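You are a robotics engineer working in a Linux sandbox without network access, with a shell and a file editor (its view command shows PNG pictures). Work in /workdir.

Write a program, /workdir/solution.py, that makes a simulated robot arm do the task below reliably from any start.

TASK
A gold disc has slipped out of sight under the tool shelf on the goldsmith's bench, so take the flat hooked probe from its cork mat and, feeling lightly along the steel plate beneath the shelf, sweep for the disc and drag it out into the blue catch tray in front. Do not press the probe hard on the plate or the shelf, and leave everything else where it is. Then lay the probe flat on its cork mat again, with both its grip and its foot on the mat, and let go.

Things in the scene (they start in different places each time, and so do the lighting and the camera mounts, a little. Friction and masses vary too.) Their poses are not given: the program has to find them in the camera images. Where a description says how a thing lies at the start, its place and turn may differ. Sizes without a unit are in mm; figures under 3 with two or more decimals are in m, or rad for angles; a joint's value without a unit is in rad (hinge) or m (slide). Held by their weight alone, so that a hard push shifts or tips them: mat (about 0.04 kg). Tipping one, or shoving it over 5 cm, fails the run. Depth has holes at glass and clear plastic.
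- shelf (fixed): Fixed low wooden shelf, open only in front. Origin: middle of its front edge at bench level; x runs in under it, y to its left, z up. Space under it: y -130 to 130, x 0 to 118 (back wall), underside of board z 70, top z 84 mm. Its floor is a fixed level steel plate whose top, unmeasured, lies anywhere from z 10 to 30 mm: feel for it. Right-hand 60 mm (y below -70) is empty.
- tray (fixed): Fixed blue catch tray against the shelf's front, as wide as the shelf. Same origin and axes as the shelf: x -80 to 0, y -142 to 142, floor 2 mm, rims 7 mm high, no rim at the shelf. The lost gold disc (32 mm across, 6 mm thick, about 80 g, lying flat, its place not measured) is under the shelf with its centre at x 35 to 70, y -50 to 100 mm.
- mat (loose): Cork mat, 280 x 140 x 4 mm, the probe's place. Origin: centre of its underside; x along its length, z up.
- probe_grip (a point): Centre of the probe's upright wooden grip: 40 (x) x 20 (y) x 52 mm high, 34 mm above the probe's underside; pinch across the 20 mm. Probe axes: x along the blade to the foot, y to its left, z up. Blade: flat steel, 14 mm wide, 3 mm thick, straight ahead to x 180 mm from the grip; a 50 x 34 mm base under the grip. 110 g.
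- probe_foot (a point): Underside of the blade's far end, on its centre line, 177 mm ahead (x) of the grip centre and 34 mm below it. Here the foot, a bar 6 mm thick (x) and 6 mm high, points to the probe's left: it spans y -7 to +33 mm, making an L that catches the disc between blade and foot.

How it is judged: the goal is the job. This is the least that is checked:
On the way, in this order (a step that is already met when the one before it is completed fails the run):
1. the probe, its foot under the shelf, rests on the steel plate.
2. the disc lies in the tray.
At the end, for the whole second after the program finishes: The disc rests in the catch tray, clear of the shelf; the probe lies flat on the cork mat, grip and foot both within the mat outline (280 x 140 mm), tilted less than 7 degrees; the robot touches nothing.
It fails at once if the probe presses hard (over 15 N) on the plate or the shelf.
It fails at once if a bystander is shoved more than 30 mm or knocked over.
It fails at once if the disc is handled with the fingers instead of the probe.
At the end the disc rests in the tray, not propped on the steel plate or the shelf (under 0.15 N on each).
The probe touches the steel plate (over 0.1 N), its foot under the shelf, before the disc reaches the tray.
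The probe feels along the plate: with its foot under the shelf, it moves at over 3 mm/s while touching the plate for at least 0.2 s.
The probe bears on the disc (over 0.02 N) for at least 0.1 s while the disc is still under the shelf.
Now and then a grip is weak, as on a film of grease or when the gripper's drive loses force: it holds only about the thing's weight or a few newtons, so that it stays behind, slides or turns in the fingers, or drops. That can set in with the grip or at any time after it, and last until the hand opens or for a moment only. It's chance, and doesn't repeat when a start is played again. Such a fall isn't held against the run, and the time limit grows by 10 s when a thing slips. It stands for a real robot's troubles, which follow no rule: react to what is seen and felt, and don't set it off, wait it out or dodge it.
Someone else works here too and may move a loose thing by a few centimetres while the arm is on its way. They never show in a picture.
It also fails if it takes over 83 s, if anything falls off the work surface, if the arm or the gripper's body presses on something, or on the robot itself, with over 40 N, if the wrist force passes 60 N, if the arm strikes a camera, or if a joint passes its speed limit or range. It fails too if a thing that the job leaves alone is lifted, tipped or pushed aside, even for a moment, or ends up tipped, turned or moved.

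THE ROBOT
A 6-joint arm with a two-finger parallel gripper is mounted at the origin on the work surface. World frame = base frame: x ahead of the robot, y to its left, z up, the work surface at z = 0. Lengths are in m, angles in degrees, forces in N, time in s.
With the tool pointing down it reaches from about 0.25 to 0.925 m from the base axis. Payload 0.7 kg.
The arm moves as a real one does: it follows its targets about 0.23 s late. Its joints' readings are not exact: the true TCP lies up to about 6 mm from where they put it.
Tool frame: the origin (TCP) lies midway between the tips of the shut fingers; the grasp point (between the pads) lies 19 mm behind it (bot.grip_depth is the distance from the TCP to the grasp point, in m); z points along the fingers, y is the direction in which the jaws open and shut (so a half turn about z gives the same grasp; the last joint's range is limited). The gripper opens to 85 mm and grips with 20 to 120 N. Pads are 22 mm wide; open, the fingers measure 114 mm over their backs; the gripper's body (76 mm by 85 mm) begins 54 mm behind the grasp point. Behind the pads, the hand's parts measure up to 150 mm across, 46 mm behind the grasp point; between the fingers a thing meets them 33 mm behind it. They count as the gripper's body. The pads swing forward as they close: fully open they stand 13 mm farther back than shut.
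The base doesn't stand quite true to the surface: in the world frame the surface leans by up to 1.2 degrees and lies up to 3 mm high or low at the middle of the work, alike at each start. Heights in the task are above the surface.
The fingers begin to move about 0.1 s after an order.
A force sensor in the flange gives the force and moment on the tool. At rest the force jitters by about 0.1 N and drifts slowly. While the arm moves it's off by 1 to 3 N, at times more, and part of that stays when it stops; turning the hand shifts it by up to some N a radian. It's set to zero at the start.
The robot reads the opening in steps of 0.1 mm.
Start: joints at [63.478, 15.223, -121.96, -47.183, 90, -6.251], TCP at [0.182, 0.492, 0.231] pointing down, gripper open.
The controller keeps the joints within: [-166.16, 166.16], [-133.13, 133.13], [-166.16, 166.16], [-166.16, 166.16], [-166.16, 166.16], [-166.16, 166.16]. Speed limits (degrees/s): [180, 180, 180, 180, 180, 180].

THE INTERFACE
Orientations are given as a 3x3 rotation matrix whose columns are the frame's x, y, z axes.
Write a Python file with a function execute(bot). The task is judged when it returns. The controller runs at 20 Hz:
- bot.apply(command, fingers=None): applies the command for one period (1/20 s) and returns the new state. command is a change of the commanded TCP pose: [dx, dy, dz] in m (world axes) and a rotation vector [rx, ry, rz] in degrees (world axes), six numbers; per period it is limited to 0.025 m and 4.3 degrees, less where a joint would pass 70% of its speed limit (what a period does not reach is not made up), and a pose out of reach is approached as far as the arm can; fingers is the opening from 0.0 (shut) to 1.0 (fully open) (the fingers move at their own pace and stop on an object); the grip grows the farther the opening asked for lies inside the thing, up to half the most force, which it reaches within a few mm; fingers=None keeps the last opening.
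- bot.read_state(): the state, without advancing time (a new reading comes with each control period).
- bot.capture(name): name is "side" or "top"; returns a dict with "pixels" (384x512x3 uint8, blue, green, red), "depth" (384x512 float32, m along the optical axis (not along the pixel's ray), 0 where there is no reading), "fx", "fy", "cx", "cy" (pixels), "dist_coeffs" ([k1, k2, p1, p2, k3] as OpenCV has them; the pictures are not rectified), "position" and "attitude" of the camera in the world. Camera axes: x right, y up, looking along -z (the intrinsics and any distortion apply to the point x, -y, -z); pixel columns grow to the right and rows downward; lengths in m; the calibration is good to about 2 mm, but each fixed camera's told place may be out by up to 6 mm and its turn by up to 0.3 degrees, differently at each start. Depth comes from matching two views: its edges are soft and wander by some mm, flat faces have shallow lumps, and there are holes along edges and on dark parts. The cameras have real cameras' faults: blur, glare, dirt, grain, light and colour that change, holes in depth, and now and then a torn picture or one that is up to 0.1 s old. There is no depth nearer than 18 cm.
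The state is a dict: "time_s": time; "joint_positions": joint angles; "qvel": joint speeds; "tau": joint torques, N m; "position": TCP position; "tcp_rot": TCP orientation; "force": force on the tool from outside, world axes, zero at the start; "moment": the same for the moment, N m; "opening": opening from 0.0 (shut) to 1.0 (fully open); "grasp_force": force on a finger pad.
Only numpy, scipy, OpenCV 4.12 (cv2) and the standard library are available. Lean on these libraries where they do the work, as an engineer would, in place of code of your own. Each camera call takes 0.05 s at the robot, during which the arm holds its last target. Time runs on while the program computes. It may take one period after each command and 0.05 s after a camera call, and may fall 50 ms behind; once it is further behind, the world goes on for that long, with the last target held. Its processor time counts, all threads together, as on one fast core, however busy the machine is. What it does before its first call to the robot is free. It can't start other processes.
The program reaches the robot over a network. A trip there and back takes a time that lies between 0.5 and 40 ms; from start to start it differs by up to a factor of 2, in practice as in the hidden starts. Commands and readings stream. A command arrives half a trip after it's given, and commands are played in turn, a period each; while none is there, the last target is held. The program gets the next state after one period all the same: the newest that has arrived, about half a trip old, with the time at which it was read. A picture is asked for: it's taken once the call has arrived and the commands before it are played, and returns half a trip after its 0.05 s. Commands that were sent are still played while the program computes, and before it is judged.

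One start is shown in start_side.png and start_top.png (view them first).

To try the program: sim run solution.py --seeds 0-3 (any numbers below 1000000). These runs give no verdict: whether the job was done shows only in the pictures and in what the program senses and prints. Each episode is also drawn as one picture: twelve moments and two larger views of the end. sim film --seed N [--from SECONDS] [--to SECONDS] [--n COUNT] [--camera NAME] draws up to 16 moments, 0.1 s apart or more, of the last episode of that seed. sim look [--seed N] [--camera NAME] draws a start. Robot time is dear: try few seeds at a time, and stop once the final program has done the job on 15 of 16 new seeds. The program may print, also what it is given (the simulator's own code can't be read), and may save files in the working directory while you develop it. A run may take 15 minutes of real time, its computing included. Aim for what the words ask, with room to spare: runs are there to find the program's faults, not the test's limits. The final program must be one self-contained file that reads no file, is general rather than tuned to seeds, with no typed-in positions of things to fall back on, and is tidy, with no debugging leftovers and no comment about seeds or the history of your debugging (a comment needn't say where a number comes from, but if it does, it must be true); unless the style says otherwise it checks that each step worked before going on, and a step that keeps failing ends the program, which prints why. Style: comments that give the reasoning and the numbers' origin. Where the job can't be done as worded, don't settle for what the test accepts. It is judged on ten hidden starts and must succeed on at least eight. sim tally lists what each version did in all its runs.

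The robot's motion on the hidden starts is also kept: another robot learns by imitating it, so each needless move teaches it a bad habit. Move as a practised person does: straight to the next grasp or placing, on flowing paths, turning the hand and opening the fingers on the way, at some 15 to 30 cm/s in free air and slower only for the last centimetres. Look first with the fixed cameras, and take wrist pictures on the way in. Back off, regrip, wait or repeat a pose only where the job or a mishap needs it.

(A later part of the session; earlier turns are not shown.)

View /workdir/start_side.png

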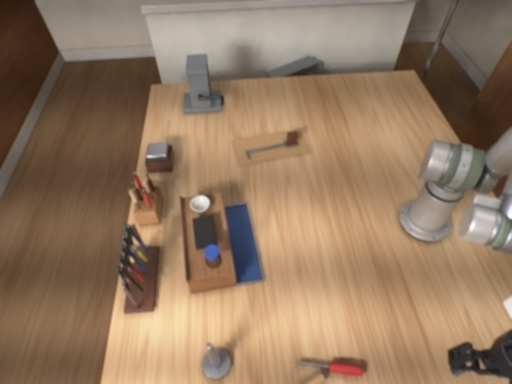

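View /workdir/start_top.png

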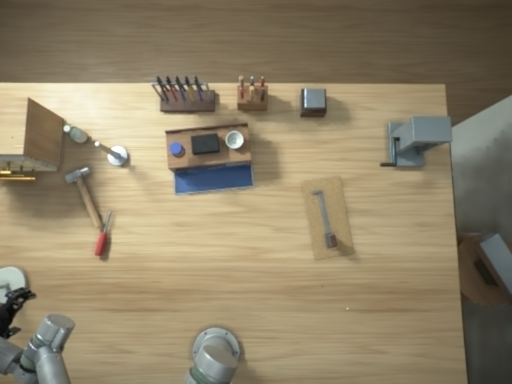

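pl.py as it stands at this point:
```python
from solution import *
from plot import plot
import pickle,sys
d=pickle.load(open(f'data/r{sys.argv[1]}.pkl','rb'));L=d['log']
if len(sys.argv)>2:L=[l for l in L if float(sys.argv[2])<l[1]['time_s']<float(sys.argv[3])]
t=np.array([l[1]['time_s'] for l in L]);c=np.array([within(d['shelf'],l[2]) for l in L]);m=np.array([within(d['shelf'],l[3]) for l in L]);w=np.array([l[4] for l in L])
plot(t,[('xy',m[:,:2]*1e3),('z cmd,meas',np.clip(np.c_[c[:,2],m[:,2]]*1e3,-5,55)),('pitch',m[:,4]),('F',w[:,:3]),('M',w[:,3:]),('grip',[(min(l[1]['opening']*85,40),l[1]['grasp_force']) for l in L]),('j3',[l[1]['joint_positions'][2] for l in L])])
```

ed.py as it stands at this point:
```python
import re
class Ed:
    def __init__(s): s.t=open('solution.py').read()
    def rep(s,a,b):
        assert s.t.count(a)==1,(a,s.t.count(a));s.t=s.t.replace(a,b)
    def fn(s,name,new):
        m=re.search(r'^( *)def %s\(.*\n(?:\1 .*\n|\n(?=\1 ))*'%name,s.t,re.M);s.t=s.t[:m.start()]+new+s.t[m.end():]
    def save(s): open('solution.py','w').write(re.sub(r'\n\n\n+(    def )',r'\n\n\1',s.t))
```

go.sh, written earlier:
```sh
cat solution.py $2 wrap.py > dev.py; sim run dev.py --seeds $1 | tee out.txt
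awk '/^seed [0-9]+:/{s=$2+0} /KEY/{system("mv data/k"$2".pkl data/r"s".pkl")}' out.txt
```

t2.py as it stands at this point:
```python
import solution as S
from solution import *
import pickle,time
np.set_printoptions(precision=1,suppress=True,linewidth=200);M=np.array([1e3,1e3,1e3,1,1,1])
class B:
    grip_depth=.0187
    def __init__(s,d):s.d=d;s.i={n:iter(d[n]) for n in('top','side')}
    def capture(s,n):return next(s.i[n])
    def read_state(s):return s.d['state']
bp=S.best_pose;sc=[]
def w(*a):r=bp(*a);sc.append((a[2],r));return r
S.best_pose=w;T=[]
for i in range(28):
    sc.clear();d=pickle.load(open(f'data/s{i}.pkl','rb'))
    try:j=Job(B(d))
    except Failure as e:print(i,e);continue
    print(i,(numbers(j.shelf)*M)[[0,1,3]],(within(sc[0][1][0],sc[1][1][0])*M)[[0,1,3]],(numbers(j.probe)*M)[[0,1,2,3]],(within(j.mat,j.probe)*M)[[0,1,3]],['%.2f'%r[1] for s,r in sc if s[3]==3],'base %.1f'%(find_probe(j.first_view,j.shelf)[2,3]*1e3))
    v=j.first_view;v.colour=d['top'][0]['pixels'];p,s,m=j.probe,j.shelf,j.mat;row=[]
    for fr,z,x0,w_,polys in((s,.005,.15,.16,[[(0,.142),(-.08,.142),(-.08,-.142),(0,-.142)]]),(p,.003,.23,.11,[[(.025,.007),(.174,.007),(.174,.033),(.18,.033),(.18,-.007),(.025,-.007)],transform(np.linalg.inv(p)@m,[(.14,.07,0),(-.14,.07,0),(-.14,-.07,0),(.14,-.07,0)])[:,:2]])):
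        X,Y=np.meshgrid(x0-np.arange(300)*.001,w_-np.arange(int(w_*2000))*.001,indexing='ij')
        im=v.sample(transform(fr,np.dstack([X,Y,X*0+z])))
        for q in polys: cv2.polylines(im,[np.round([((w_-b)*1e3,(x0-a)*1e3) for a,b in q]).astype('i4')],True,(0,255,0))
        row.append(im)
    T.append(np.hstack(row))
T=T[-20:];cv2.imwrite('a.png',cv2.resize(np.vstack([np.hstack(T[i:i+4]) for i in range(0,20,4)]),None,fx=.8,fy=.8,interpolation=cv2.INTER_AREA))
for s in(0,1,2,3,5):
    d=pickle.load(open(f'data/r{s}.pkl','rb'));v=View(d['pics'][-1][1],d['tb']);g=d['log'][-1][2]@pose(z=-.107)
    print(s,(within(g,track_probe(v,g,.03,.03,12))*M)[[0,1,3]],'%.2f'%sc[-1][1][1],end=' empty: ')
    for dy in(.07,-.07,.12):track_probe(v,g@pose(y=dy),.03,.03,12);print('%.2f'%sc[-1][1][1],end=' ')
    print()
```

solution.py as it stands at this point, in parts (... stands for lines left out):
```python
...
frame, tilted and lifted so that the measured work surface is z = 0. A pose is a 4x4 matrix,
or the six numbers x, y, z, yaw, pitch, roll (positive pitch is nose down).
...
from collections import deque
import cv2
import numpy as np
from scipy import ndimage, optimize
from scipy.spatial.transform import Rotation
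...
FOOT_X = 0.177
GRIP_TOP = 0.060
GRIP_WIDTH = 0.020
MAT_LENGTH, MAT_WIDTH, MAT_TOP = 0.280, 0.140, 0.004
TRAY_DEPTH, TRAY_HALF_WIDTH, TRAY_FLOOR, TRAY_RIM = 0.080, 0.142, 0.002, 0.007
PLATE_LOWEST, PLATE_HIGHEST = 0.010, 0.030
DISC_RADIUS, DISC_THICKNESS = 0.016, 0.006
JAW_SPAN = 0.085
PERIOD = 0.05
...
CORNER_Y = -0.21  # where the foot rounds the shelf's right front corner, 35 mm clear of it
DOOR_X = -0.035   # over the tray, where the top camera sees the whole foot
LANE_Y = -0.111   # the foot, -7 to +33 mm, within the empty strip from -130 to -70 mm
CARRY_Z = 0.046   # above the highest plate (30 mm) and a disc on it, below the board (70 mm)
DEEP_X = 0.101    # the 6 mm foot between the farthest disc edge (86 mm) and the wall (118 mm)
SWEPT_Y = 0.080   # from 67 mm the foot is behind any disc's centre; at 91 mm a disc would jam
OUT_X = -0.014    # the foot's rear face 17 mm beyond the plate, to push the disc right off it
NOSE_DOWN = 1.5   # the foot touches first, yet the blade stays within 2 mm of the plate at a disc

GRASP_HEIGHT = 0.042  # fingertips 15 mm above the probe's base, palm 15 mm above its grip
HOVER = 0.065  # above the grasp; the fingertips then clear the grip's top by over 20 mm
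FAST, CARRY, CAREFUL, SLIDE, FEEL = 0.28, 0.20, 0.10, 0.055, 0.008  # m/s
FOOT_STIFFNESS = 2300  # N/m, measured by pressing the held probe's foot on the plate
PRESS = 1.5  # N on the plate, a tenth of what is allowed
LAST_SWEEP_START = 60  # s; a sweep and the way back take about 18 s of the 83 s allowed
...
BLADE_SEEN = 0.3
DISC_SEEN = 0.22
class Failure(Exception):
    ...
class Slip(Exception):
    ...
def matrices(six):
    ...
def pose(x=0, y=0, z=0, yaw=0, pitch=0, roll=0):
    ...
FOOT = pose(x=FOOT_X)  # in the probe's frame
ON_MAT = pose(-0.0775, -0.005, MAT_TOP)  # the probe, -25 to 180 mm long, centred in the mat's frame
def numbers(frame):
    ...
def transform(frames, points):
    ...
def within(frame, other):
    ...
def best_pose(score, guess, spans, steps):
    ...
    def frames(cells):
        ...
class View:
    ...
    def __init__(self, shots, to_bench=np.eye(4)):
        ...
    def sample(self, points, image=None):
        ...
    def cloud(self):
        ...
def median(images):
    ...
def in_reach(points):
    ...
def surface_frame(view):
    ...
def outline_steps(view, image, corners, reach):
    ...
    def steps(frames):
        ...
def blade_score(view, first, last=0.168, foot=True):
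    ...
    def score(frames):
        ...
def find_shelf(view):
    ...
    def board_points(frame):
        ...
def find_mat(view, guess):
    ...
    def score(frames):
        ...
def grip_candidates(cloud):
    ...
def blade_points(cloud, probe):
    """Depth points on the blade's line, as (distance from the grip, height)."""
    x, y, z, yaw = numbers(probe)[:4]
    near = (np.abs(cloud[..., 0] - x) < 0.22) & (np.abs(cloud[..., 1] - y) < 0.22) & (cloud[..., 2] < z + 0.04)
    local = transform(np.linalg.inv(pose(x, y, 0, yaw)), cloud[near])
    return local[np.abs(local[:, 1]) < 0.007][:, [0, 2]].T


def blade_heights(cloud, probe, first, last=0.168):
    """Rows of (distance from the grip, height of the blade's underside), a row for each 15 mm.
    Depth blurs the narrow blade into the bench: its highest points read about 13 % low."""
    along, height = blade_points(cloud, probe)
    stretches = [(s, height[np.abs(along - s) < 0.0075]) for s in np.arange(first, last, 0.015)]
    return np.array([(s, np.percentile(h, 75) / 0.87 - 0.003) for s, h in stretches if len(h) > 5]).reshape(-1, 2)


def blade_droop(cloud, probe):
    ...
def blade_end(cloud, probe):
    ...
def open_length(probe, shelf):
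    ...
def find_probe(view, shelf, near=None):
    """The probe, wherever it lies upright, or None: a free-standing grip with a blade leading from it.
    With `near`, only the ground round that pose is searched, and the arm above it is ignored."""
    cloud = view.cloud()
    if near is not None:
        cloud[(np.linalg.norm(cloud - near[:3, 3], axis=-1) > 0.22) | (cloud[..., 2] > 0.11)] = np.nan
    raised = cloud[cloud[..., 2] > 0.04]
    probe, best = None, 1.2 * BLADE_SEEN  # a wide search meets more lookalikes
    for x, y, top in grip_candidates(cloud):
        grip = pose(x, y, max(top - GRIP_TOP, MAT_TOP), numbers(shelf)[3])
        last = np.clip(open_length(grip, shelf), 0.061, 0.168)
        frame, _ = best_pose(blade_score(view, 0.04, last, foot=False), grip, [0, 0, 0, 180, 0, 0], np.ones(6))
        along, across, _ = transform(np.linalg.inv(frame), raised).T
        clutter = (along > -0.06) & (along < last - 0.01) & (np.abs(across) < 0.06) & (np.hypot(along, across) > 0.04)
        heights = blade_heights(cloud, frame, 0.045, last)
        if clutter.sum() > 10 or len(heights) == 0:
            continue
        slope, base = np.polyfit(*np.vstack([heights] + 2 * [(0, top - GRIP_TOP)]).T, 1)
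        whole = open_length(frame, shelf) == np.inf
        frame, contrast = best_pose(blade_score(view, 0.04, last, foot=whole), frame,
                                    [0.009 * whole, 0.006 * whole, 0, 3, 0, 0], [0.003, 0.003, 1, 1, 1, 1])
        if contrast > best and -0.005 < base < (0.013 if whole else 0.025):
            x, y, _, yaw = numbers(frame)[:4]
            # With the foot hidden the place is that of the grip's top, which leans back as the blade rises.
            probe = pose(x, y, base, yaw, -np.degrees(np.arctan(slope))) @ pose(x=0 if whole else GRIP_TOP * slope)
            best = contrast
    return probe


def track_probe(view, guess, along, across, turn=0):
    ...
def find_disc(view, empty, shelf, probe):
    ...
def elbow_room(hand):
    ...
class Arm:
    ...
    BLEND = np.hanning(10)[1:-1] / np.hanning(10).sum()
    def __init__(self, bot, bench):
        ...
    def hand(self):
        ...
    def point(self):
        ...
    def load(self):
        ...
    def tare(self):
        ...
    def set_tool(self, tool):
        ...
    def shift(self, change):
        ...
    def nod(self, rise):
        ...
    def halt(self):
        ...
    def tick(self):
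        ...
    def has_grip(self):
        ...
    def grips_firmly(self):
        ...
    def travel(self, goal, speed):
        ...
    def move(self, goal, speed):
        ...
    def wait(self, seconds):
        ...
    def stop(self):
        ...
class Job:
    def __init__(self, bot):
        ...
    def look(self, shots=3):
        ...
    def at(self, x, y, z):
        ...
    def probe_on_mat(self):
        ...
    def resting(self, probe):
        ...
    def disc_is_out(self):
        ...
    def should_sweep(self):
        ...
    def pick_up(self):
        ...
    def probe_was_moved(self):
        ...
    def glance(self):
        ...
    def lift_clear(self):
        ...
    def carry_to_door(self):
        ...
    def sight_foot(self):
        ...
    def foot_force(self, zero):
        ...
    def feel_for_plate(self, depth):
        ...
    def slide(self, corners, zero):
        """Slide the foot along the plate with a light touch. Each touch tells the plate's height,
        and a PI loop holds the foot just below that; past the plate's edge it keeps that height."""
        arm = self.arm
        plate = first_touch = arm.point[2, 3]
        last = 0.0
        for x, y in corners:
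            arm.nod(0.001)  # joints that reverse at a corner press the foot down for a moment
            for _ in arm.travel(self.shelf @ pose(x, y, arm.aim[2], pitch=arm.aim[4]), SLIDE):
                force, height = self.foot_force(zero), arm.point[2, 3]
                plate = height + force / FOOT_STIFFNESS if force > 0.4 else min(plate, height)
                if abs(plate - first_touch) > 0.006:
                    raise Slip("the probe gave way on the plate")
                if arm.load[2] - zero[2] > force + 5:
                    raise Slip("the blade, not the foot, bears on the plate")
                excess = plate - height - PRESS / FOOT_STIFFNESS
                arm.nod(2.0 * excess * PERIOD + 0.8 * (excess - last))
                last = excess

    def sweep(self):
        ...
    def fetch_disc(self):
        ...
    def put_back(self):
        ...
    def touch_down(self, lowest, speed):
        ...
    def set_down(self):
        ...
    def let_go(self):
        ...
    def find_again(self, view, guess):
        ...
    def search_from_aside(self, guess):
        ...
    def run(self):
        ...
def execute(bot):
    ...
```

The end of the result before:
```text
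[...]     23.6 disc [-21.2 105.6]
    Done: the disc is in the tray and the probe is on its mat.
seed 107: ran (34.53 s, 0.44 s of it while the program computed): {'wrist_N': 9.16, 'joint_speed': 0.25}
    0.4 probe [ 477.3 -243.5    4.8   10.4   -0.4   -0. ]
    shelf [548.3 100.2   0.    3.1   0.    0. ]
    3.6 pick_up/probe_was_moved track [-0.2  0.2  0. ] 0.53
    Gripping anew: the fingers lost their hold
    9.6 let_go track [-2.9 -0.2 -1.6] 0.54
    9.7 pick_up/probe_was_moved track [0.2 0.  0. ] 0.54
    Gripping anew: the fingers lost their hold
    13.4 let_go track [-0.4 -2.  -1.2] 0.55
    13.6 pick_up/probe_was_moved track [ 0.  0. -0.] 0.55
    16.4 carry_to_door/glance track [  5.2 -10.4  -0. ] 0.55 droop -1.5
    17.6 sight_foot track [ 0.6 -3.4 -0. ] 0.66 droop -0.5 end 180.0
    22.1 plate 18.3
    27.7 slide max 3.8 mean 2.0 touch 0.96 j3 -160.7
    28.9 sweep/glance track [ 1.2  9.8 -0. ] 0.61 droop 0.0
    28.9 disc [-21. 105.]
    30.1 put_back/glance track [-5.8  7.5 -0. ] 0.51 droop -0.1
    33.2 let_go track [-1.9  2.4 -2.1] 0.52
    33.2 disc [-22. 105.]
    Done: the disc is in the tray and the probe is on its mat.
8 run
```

```bash
cd /workdir; sed -i 's/np.abs(local\[:, 1\]) < 0.007\]/np.abs(local[:, 1]) < 0.014]/; s/np.percentile(h, 75)/np.percentile(h, 87)/; s/if len(h) > 5\]/if len(h) > 9]/' solution.py
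sed -i "s/Depth points on the blade's line, as/Depth points along the blade, with room for depth's wandering edges, as/" solution.py
python3 - <<'E'
from solution import *
import pickle
for s in [2,3,5,13,14]+list(range(100,108)):
    d=pickle.load(open(f'data/r{s}.pkl','rb'));o=[]
    for w,sh,p,t in d['pics']:
        if 'glance' in w or 'sight' in w:
            v=View(sh,d['tb']);f=track_probe(v,p@np.linalg.inv(FOOT),.012,.036);o.append('%.1f'%(blade_droop(v.cloud(),f)*1e3)+('(%.0f)'%(blade_end(v.cloud(),f)*1e3) if 'sight' in w else ''))
    L=d['log'];print(s,o,[[round(l[1]['grasp_force']) for l in L[i-3:i+6]] for i in range(1,len(L)) if 'set_down' in L[i][0] and 'set_down' not in L[i-1][0]])
E
sed -i '/^for s in(0,1,2,3,5)/,$d' t2.py; OMP_NUM_THREADS=1 python3 t2.py | sed 's/\[[^]]*\] \[[^]]*\] \[[^]]*\]//' | paste - -
sim run solution.py --seeds 200-215 | grep -v printed: | sed 's/(forces.*limit)//'
```

```text
2 ['-0.3', '-3.4(182)', '4.7', '-0.1'] []
3 ['2.1', '0.8(178)', '1.4', '-0.6', '3.3'] [[61, 61, 13, 10, 9, 65, 65, 65, 65]]
5 ['2.1', '-2.5(184)', '-1.4', '0.5'] []
13 ['-1.1', '0.1(181)', '2.1', '3.0'] []
14 ['1.5', '1.0(182)', '-3.6', '0.9'] []
100 ['-1.2', '0.4(184)', '-0.5', '-2.2'] []
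101 ['2.8', '-0.1(182)', '2.7', '-1.7', '4.0'] []
102 ['1.5', '-0.3(188)', '-1.4', '1.5'] []
103 ['-0.7', '-3.5(182)', '0.2', '-0.5'] []
104 ['1.7', '1.1(184)', '1.0', '1.3'] []
105 ['0.4', '-2.1(181)', '-1.7', '-2.5'] [[61, 61, 30, 11, 10, 10, 10, 9, 9], [60, 60, 30, 7, 5, 4, 4, 4, 4]]
106 ['0.4', '0.8(184)', '2.0', '0.3'] []
107 ['-1.5', '-0.9(180)', '-0.7', '-0.0'] [[59, 58, 23, 64, 64, 64, 64, 64, 64], [60, 32, 22, 20, 20, 20, 20, 20, 20]]
0  [-84.8 -21.7   2. ] ['0.62'] base 4.8	1  [-75.6 -13.3   1.8] ['0.55'] base 4.6
2  [-73.2   0.3  -2.3] ['0.50'] base 3.4	3  [-86.7  23.5  -2.2] ['0.54'] base 5.2
4  [-69.7  21.2  -2.6] ['0.52'] base 4.2	5  [-74.5  16.3   0.9] ['0.27', '0.51'] base 5.3
6  [-74.1 -19.6  -1.8] ['0.51'] base 3.8	7  [-81.  -14.9  -4.8] ['0.54'] base 4.3
8  [-68.2 -17.2  -2.1] ['0.64'] base 1.4	9  [-75.4   0.8  -0.8] ['0.51'] base 2.7
10  [-81.7  12.9   5.5] ['0.58'] base 3.6	11  [-81.7  11.8   1.5] ['0.45'] base 4.5
12  [-79.   17.7   1.2] ['0.55'] base 3.0	13  [-84.9 -29.8   0.3] ['0.49'] base 3.5
14  [-64.    6.2  -0.2] ['0.49'] base 3.1	15  [-80.3  16.7   2.9] ['0.51'] base 2.2
16  [-67.1 -12.5  -0.7] ['0.52'] base 2.4	17  [-85.1  -6.3  -0.7] ['0.53'] base 2.6
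18  [-82.3  -1.2  -0.4] ['0.49'] base 2.7	19  [-83.5 -22.6  -0.3] ['0.49'] base 5.4
20  [-65.3  -6.7  -1. ] ['0.67'] base 4.4	21  [-77.5   4.1  -3.2] ['0.53'] base 4.0
22  [-71.1  10.6   2.3] ['0.51'] base 4.5	23  [-87.7   7.5   2. ] ['0.56'] base 5.7
24  [-74.6  -4.8  -2. ] ['0.51'] base 5.6	25  [-81.  -21.9   0.2] ['0.48'] base 2.2
26  [-83.4  19.8   1.3] ['0.49'] base 3.0	27  [-71.2  13.1  -1.4] ['0.50'] base 3.5
seed 200: ran (25.45 s, 0.23 s of it while the program computed)
  peaks : {'wrist_N': 9.35, 'joint_speed': 0.31}
    Done: the disc is in the tray and the probe is on its mat.
seed 201: ran (24.04 s, 0.23 s of it while the program computed)
  peaks : {'wrist_N': 8.07, 'joint_speed': 0.28}
    Done: the disc is in the tray and the probe is on its mat.
seed 202: ran (30.72 s, 0.4 s of it while the program computed)
  peaks : {'wrist_N': 10.39, 'joint_speed': 0.37}
    Gripping anew: the probe has turned in the fingers
    Done: the disc is in the tray and the probe is on its mat.
seed 203: ran (26.22 s, 0.25 s of it while the program computed)
  peaks : {'wrist_N': 8.98, 'joint_speed': 0.31}
    Done: the disc is in the tray and the probe is on its mat.
seed 204: ran (34.91 s, 0.34 s of it while the program computed)
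  peaks : {'wrist_N': 8.13, 'joint_speed': 0.3}
    Gripping anew: the fingers lost their hold
    Done: the disc is in the tray and the probe is on its mat.
seed 205: ran (26.21 s, 0.34 s of it while the program computed)
  peaks : {'wrist_N': 7.01, 'joint_speed': 0.32}
    Done: the disc is in the tray and the probe is on its mat.
seed 206: ran (25.3 s, 0.23 s of it while the program computed)
  peaks : {'wrist_N': 7.84, 'joint_speed': 0.29}
    Done: the disc is in the tray and the probe is on its mat.
seed 207: ran (23.42 s, 0.31 s of it while the program computed)
  peaks : {'wrist_N': 10.57, 'joint_speed': 0.27}
    Done: the disc is in the tray and the probe is on its mat.
seed 208: ran (24.29 s, 0.27 s of it while the program computed)
  peaks : {'wrist_N': 11.5, 'joint_speed': 0.26}
    Done: the disc is in the tray and the probe is on its mat.
seed 209: ran (24.08 s, 0.27 s of it while the program computed)
  peaks : {'wrist_N': 9.12, 'joint_speed': 0.3}
    Done: the disc is in the tray and the probe is on its mat.
seed 210: ran (24.86 s, 0.24 s of it while the program computed)
  peaks : {'wrist_N': 8.48, 'joint_speed': 0.25}
    Done: the disc is in the tray and the probe is on its mat.
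seed 211: ran (24.27 s, 0.3 s of it while the program computed)
  peaks : {'wrist_N': 8.49, 'joint_speed': 0.28}
    Done: the disc is in the tray and the probe is on its mat.
seed 212: ran (61.39 s, 0.84 s of it while the program computed)
  peaks : {'wrist_N': 8.71, 'joint_speed': 0.32}
    Gripping anew: the fingers lost their hold
    Gripping anew: the blade, not the foot, bears on the plate
    Gripping anew: the blade, not the foot, bears on the plate
    Gripping anew: the probe has turned in the fingers
    Gripping anew: the blade, not the foot, bears on the plate
    Gripping anew: the fingers lost their hold
    Stopped: the probe keeps slipping
seed 213: ran (23.6 s, 0.28 s of it while the program computed)
  peaks : {'wrist_N': 7.01, 'joint_speed': 0.28}
    Done: the disc is in the tray and the probe is on its mat.
seed 214: ran (25.88 s, 0.32 s of it while the program computed)
  peaks : {'wrist_N': 8.61, 'joint_speed': 0.31}
    Done: the disc is in the tray and the probe is on its mat.
seed 215: ran (25.82 s, 0.4 s of it while the program computed)
  peaks : {'wrist_N': 5.95, 'joint_speed': 0.25}
    Done: the disc is in the tray and the probe is on its mat.
seed 200 drawn, picture: /workdir/pics/film_77_200.png
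seed 201 drawn, picture: /workdir/pics/film_77_201.png
seed 202 drawn, picture: /workdir/pics/film_77_202.png
seed 203 drawn, picture: /workdir/pics/film_77_203.png
seed 204 drawn, picture: /workdir/pics/film_77_204.png
seed 205 drawn, picture: /workdir/pics/film_77_205.png
seed 206 drawn, picture: /workdir/pics/film_77_206.png
seed 207 drawn, picture: /workdir/pics/film_77_207.png
seed 208 drawn, picture: /workdir/pics/film_77_208.png
seed 209 drawn, picture: /workdir/pics/film_77_209.png
seed 210 drawn, picture: /workdir/pics/film_77_210.png
seed 211 drawn, picture: /workdir/pics/film_77_211.png
seed 212 drawn, picture: /workdir/pics/film_77_212.png
seed 213 drawn, picture: /workdir/pics/film_77_213.png
seed 214 drawn, picture: /workdir/pics/film_77_214.png
seed 215 drawn, picture: /workdir/pics/film_77_215.png
16 run
```

```bash
cd /workdir; bash go.sh 212 | grep -v -e ' mat \[' -e 'None$' | head -40; python3 pl.py 212 0 30
python3 - <<'E'
import cv2,numpy as np
T=[cv2.imread(f'pics/film_77_{s}.png')[800:1030,110:490] for s in range(200,216)]
cv2.imwrite('b.png',cv2.resize(np.vstack([np.hstack(T[i:i+4]) for i in range(0,16,4)]),None,fx=1.2,fy=1.2))
E
```

View /workdir/a.png

View /workdir/b.png

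```text
seed 212: stopped at 31.14 s: the force at the wrist passed 60 N (31.14 s, 0.37 s of it while the program computed): {'wrist_N': 67.2, 'joint_speed': 0.32}
    0.4 probe [ 378.2 -460.4    5.8   10.5    0.3    0. ]
    shelf [659.3  29.    0.    3.8   0.    0. ]
    4.3 pick_up/probe_was_moved track [-0.7  0.4 -0. ] 0.54
    7.6 carry_to_door/glance track [ -0.9 -12.4  -0. ] 0.54 droop 0.7
    8.8 sight_foot track [ 4.3 -1.4  0. ] 0.63 droop -0.0 end 182.2
    12.2 plate 27.8
    13.3 slide max 3.8 mean 2.7 touch 1.00 j3 -161.2
    Gripping anew: the blade, not the foot, bears on the plate
    18.9 probe [ 653.1  -17.4    2.7 -175.8   -7.7    0. ]
    22.8 pick_up/probe_was_moved track [-10.3  14.6  -0. ] 0.33
    23.5 pick_up/probe_was_moved track [-66.9 -33.5  -7.4] 0.46
1 run
Traceback (most recent call last):
  File "/workdir/pl.py", line 4, in <module>
    d=pickle.load(open(f'data/r{sys.argv[1]}.pkl','rb'));L=d['log']
                  ~~~~^^^^^^^^^^^^^^^^^^^^^^^^^^^^^^^^^
FileNotFoundError: [Errno 2] No such file or directory: 'data/r212.pkl'
```

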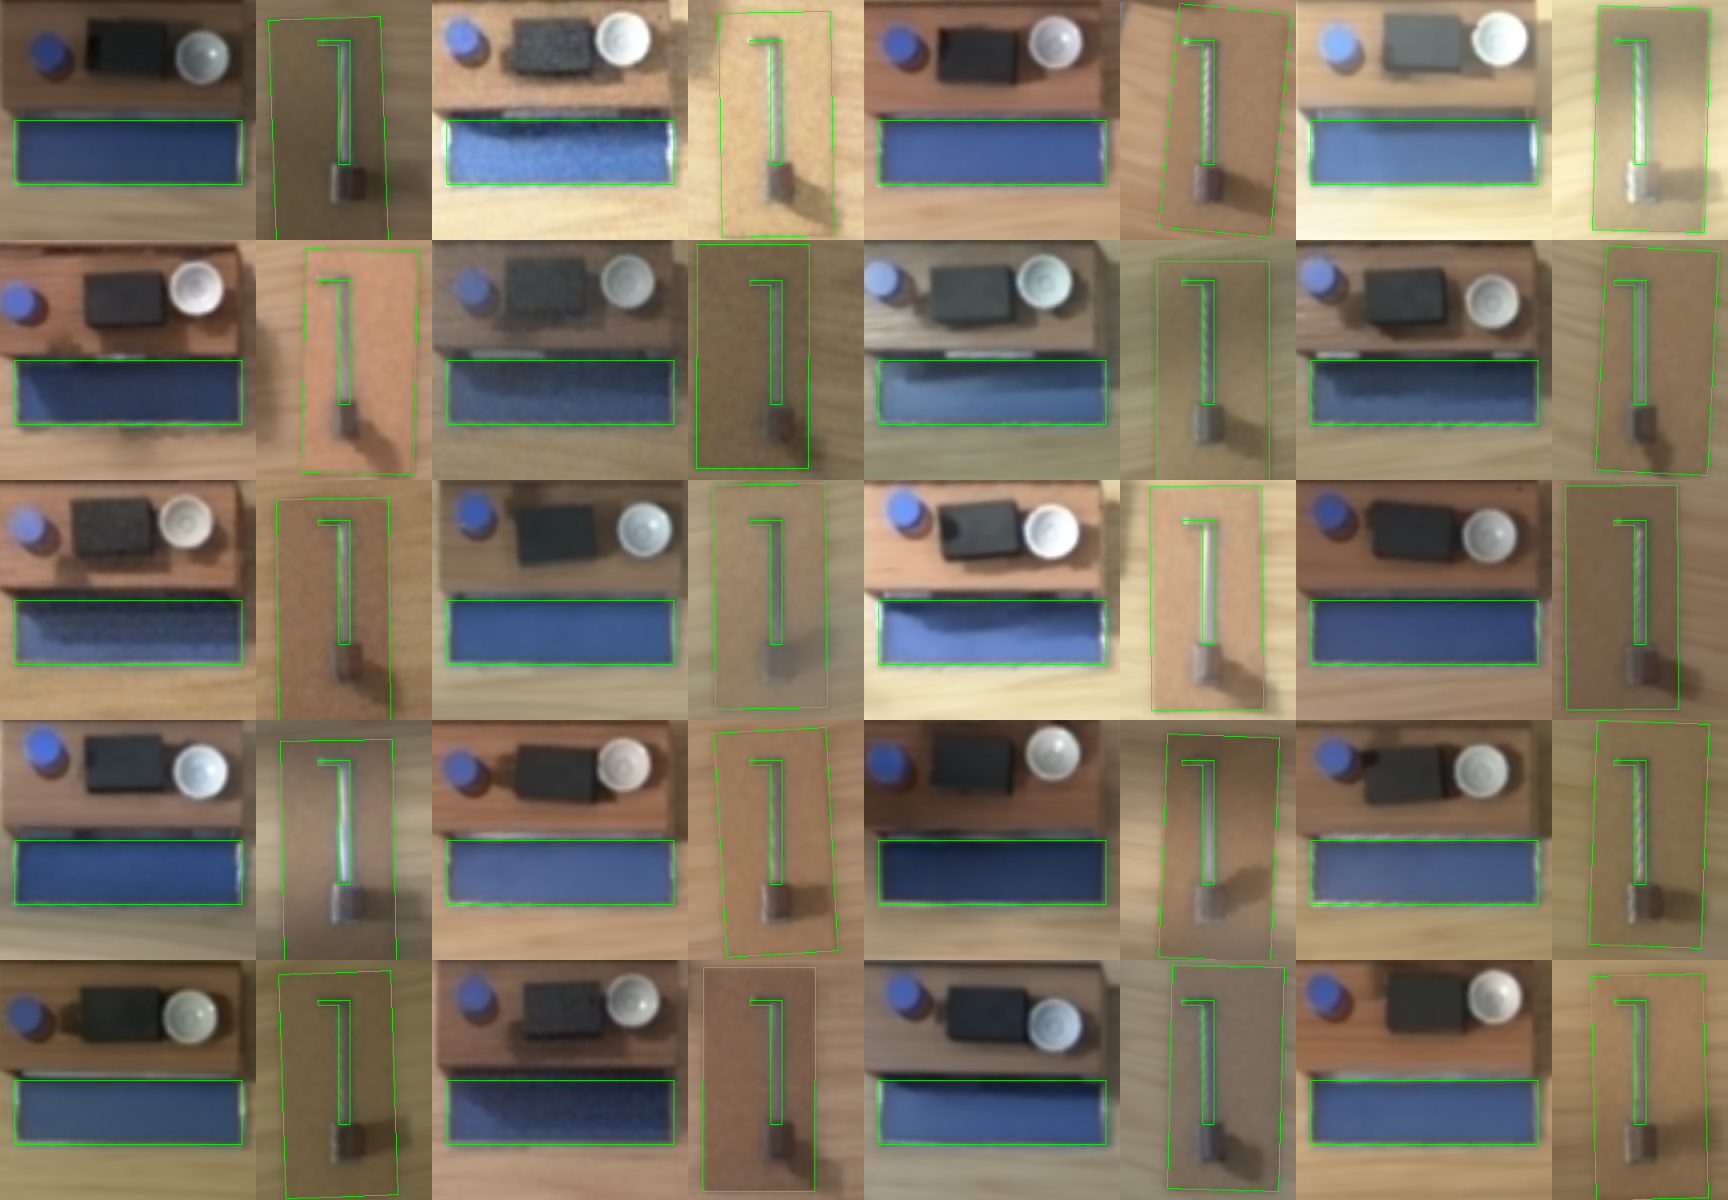

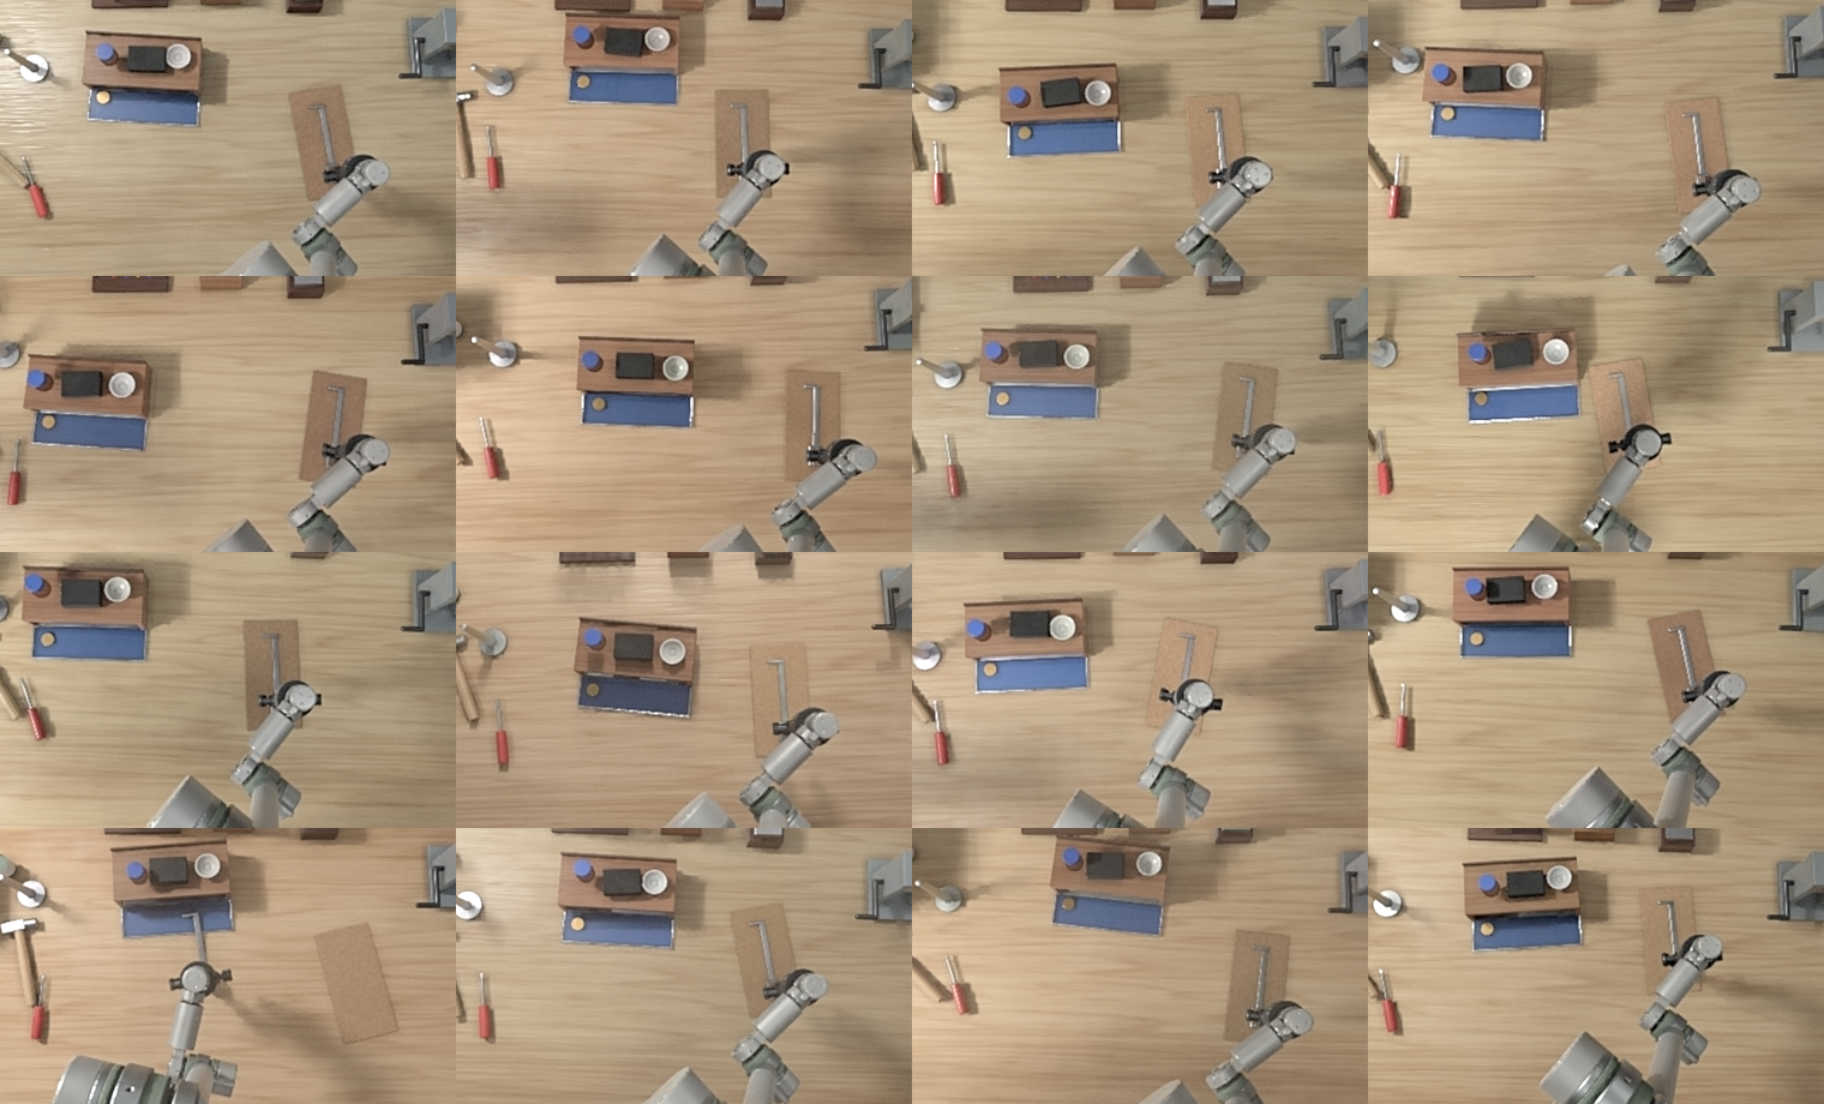

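```bash
cd /workdir; python3 - <<'E'
from ed import Ed
e=Ed()
e.rep("cloud[(np.linalg.norm(cloud - near[:3, 3], axis=-1) > 0.22) | (cloud[..., 2] > 0.11)] = np.nan","cloud[cloud[..., 2] > 0.11] = np.nan")
e.rep("With `near`, only the ground round that pose is searched, and the arm above it is ignored.","With `near`, it must lie within 0.2 m and 60 degrees of that pose, and the arm above is ignored.")
e.rep("""        if clutter.sum() > 10 or len(heights) == 0:
            continue
""","""        if clutter.sum() > 10 or len(heights) == 0 or open_length(frame, shelf) < 0.03:
            continue
        if near is not None and (np.linalg.norm(near[:2, 3] - (x, y)) > 0.2 or abs(within(near, frame)[3]) > 60):
            continue
""")
e.rep("""                if arm.load[2] - zero[2] > force + 5:
                    raise Slip("the blade, not the foot, bears on the plate")
""","")
e.save()
E
bash go.sh 212 | grep -v -e ' mat \[' -e 'None$' | head -40; python3 pl.py 212
python3 - <<'E'
from solution import *
import pickle,glob
np.set_printoptions(precision=2,suppress=True);n=0
for f in sorted(glob.glob('data/r*.pkl')):
    d=pickle.load(open(f,'rb'))
    for w,sh,p,t in d['pics']:
        x,y,_,a=numbers(p if p[2,3]>.08 else p@np.linalg.inv(FOOT))[:4];v=View(sh,d['tb']);n+=1
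        r=[find_probe(v,d['shelf'],g) for g in(pose(x,y,0,a),None)]
        if any(k is not None for k in r):print(f,w[-25:],[None if k is None else numbers(k)[[0,1,3]] for k in r])
print(n)
E
```

View /workdir/a.png

```text
seed 212: ran (33.24 s, 0.52 s of it while the program computed): {'wrist_N': 8.99, 'joint_speed': 0.32}
    0.4 probe [ 378.2 -460.4    5.8   10.5    0.3    0. ]
    shelf [659.3  29.    0.    3.8   0.    0. ]
    4.2 pick_up/probe_was_moved track [-0.7  0.3 -0. ] 0.54
    Gripping anew: the fingers lost their hold
    8.4 let_go track [-0.2 -6.9 -0.2] 0.53
    8.5 pick_up/probe_was_moved track [ 0.1 -0.2 -0. ] 0.54
    Gripping anew: the fingers lost their hold
    12.6 let_go track [-0.2 -4.3 -1.9] 0.54
    12.7 pick_up/probe_was_moved track [-1.2  0.2  0. ] 0.54
    16.1 carry_to_door/glance track [ -2.1 -13.5   0. ] 0.55 droop 0.6
    17.3 sight_foot track [ 2.3 -2.   0. ] 0.63 droop -0.8 end 185.2
    20.6 plate 28.1
    26.2 slide max 4.0 mean 2.0 touch 0.89 j3 -161.2
    27.4 sweep/glance track [2.6 7.7 0. ] 0.66 droop -3.2
    27.4 disc [-33. 102.]
    28.6 put_back/glance track [4.9 3.9 0. ] 0.52 droop -3.2
    31.9 let_go track [-2.  -6.1  0. ] 0.53
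    31.9 disc [-33.3 102.2]
    Done: the disc is in the tray and the probe is on its mat.
1 run
data/r0.pkl disc/carry_to_door/glance [array([ 0.38, -0.38, -3.03]), array([ 0.38, -0.38, -3.03])]
data/r0.pkl disc/carry_to_door/glance [None, array([ 0.38, -0.38, -2.39])]
data/r0.pkl _r/let_go [None, array([ 0.38, -0.38, -1.2 ])]
data/r0.pkl /let_go/search_from_aside [None, array([ 0.38, -0.38, -2.68])]
data/r0.pkl /let_go/search_from_aside [None, array([ 0.38, -0.38, -1.92])]
data/r1.pkl r/fetch_disc/sweep/glance [array([0.36, 0.25, 8.87]), None]
data/r1.pkl _r/let_go [array([0.36, 0.25, 8.1 ]), None]
data/r10.pkl /let_go/search_from_aside [None, array([ 0.38, -0.15, -6.95])]
data/r11.pkl let_go [array([ 0.53,  0.07, -2.95]), None]
data/r11.pkl let_go/search_from_aside [None, array([ 0.53,  0.07, -2.  ])]
data/r12.pkl let_go/search_from_aside [array([0.3 , 0.06, 5.  ]), None]
data/r12.pkl let_go/search_from_aside [array([0.31, 0.06, 6.38]), array([0.31, 0.06, 6.38])]
data/r2.pkl pick_up/probe_was_moved [array([ 0.48, -0.27, -0.88]), None]
data/r3.pkl pick_up/probe_was_moved [array([ 0.39, -0.38, -7.98]), None]
data/r9.pkl _r/let_go [array([ 0.56,  0.02, -4.52]), array([ 0.56,  0.02, -4.52])]
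170
```

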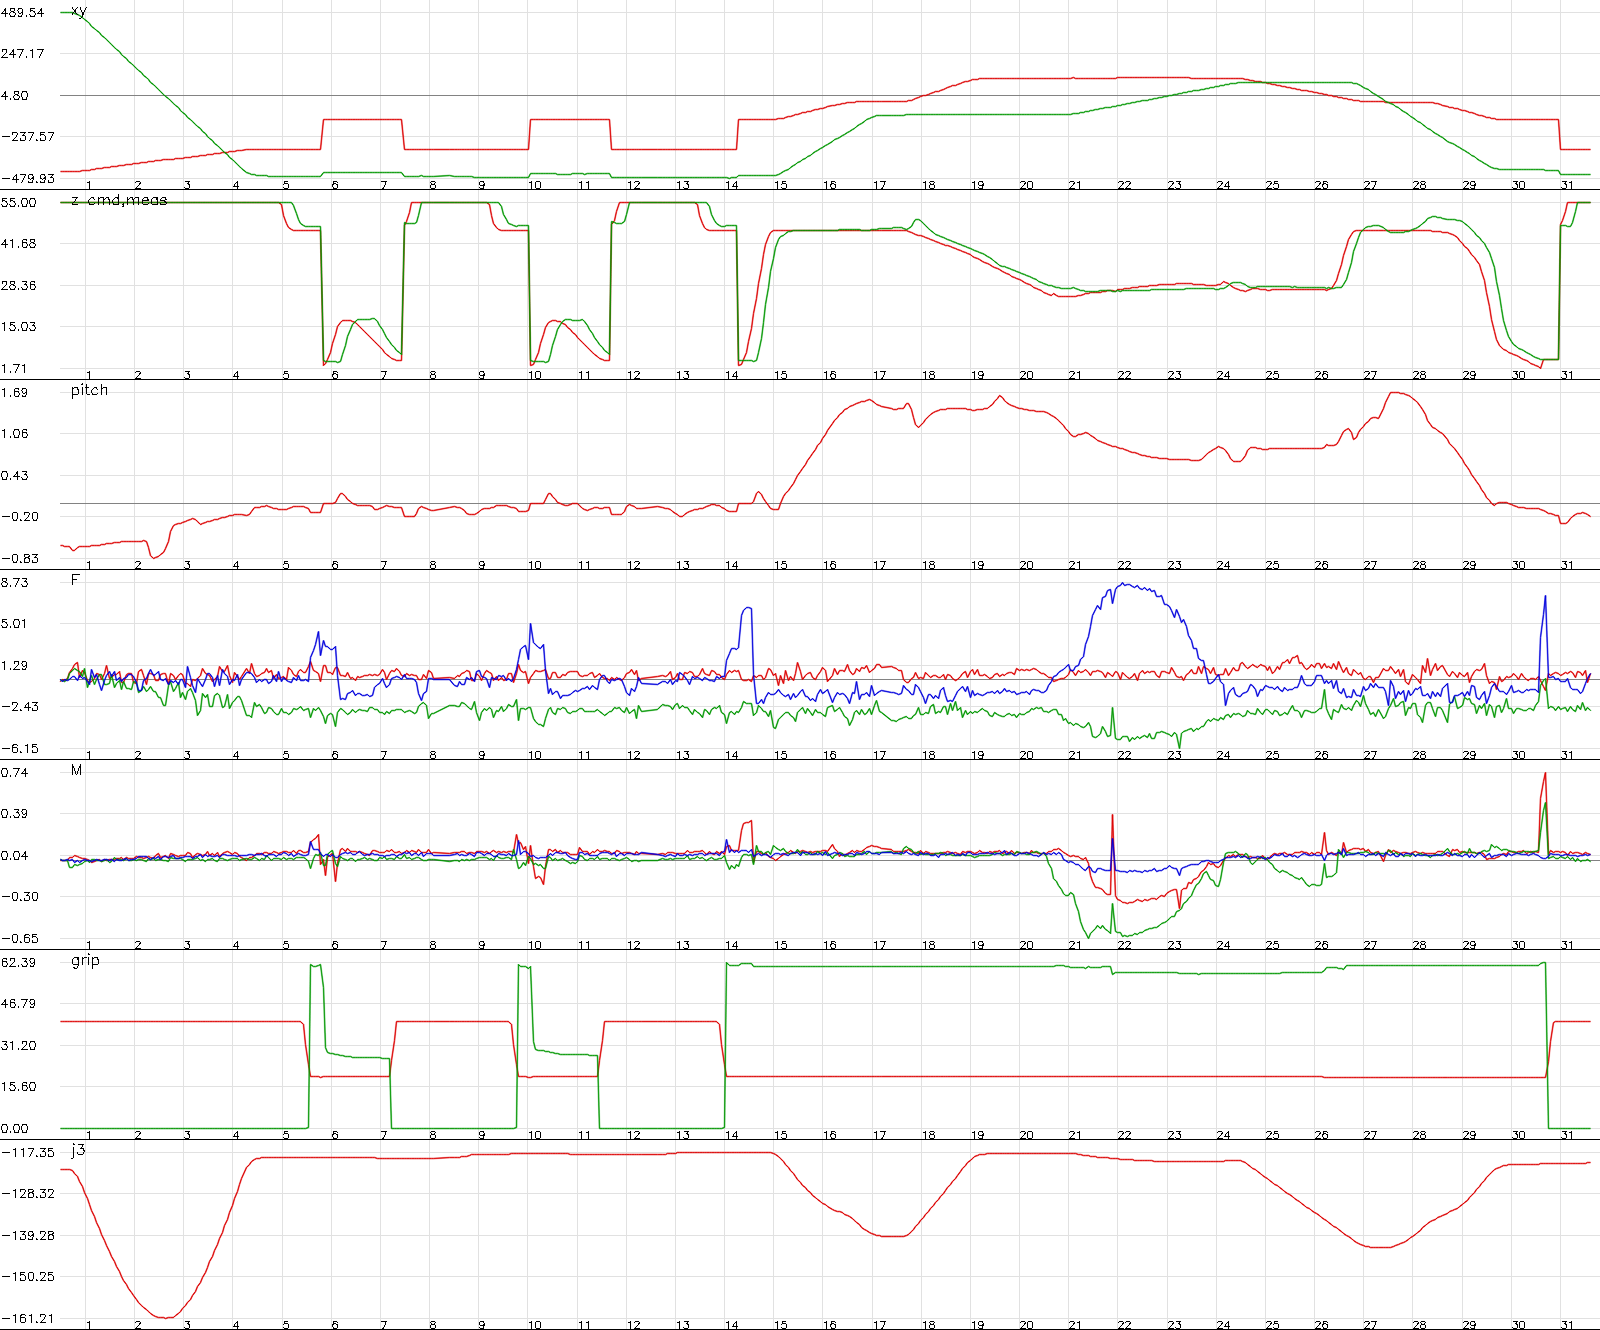

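```bash
cd /workdir; cat > ed2.py <<'E'
from solution import *
import pickle,sys
for s in sys.argv[1:]:
    L=pickle.load(open(f'data/r{s}.pkl','rb'))['log'];z=np.mean([l[4] for l in L if 'sight' in l[0]][-6:],0);S=[l for l in L if 'slide' in l[0]]
    w=ndimage.uniform_filter1d(np.array([l[4]-z for l in S]),3,axis=0);p=[numbers(l[3])[4] for l in S]
    print(s,'Fz max %.1f mean %.1f excess %.1f pitch %.1f..%.1f'%(w[:,2].max(),w[:,2].mean(),(w[:,2]+w[:,4]/.177).max(),min(p),max(p)))
E
python3 ed2.py 2 3 5 13 14 {100..107} 212
python3 - <<'E'
from ed import Ed
e=Ed()
e.rep("NOSE_DOWN = 1.5   # the foot touches first, yet the blade stays within 2 mm of the plate at a disc","NOSE_DOWN = 2.5   # the blade clears the plate's front edge, yet is at most 3 mm up at a 6 mm disc")
e.rep("""                excess = plate -""","""                if arm.load[2] - zero[2] > 10:
                    raise Slip("the blade bears too hard on the plate")
                if arm.load[2] - zero[2] > force + 3 and arm.aim[4] < NOSE_DOWN + 1:
                    arm.aim[4] += 0.1  # force without its moment: the blade is on the plate's edge
                excess = plate -""")
e.save()
E
bash go.sh 212 | grep -e seed -e plate -e slide -e 'disc \[' -e Grip -e Done -e Stop;  bash go.sh 220-222 | grep -e seed -e plate -e slide -e 'disc \[' -e Grip -e Done -e Stop -e sight; python3 ed2.py 212 220 221 222
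```

```text
2 Fz max 4.8 mean 2.0 excess 0.9 pitch 0.7..1.4
3 Fz max 3.2 mean 1.8 excess 0.5 pitch 0.5..1.4
5 Fz max 3.5 mean 1.8 excess 0.7 pitch 0.7..1.3
13 Fz max 6.1 mean 2.2 excess 2.7 pitch 0.7..1.4
14 Fz max 4.1 mean 1.9 excess 0.8 pitch 0.7..1.3
100 Fz max 5.5 mean 2.2 excess 2.6 pitch 0.6..1.3
101 Fz max 4.1 mean 1.9 excess 0.8 pitch 0.6..1.3
102 Fz max 5.5 mean 2.3 excess 1.5 pitch 0.7..1.3
103 Fz max 4.2 mean 1.8 excess 1.0 pitch 0.8..1.3
104 Fz max 4.6 mean 2.0 excess 0.8 pitch 0.6..1.3
105 Fz max 4.5 mean 2.2 excess 1.2 pitch 0.7..1.3
106 Fz max 5.0 mean 2.0 excess 1.0 pitch 0.7..1.4
107 Fz max 4.0 mean 1.9 excess 1.1 pitch 0.6..1.3
212 Fz max 9.7 mean 3.8 excess 5.8 pitch 0.6..1.3
seed 212: ran (24.81 s, 0.34 s of it while the program computed): {'wrist_N': 6.99, 'joint_speed': 0.32}
    12.2 plate 27.6
    17.8 slide max 5.9 mean 1.7 touch 0.91 j3 -161.2
    18.9 disc [-33. 100.]
    23.5 disc [-33.8 100.2]
    Done: the disc is in the tray and the probe is on its mat.
seed 220: ran (24.16 s, 0.29 s of it while the program computed): {'wrist_N': 8.88, 'joint_speed': 0.28}
    7.9 sight_foot track [ 0.7 -1.6 -0. ] 0.70 droop 1.8 end 182.5
    12.0 plate 21.0
    17.6 slide max 5.2 mean 1.8 touch 1.00 j3 -156.7
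    18.8 disc [-23.3 104.2]
    22.8 disc [-23.3 104.2]
    Done: the disc is in the tray and the probe is on its mat.
seed 221: ran (28.64 s, 0.32 s of it while the program computed): {'wrist_N': 7.34, 'joint_speed': 0.29}
    Gripping anew: the fingers lost their hold
    11.4 sight_foot track [ 3.4 -1.3  0. ] 0.76 droop 3.6 end 180.8
    16.3 plate 14.6
    21.9 slide max 4.5 mean 1.9 touch 1.00 j3 -158.2
    23.1 disc [-25.3 103.3]
    27.3 disc [-25.8 103. ]
    Done: the disc is in the tray and the probe is on its mat.
seed 222: ran (25.74 s, 0.33 s of it while the program computed): {'wrist_N': 11.28, 'joint_speed': 0.31}
    8.6 sight_foot track [ 4.2 -2.4 -0. ] 0.68 droop 0.8 end 180.6
    12.7 plate 21.9
    18.3 slide max 4.6 mean 2.1 touch 0.92 j3 -164.1
    19.4 disc [-20.  102.8]
    24.4 disc [-20.8 102.7]
    Done: the disc is in the tray and the probe is on its mat.
212 Fz max 4.8 mean 1.6 excess 0.8 pitch 1.9..2.3
220 Fz max 5.5 mean 1.8 excess 0.8 pitch 1.9..2.3
221 Fz max 4.1 mean 2.0 excess 0.8 pitch 1.7..2.4
222 Fz max 4.7 mean 2.1 excess 1.3 pitch 1.5..2.3
```

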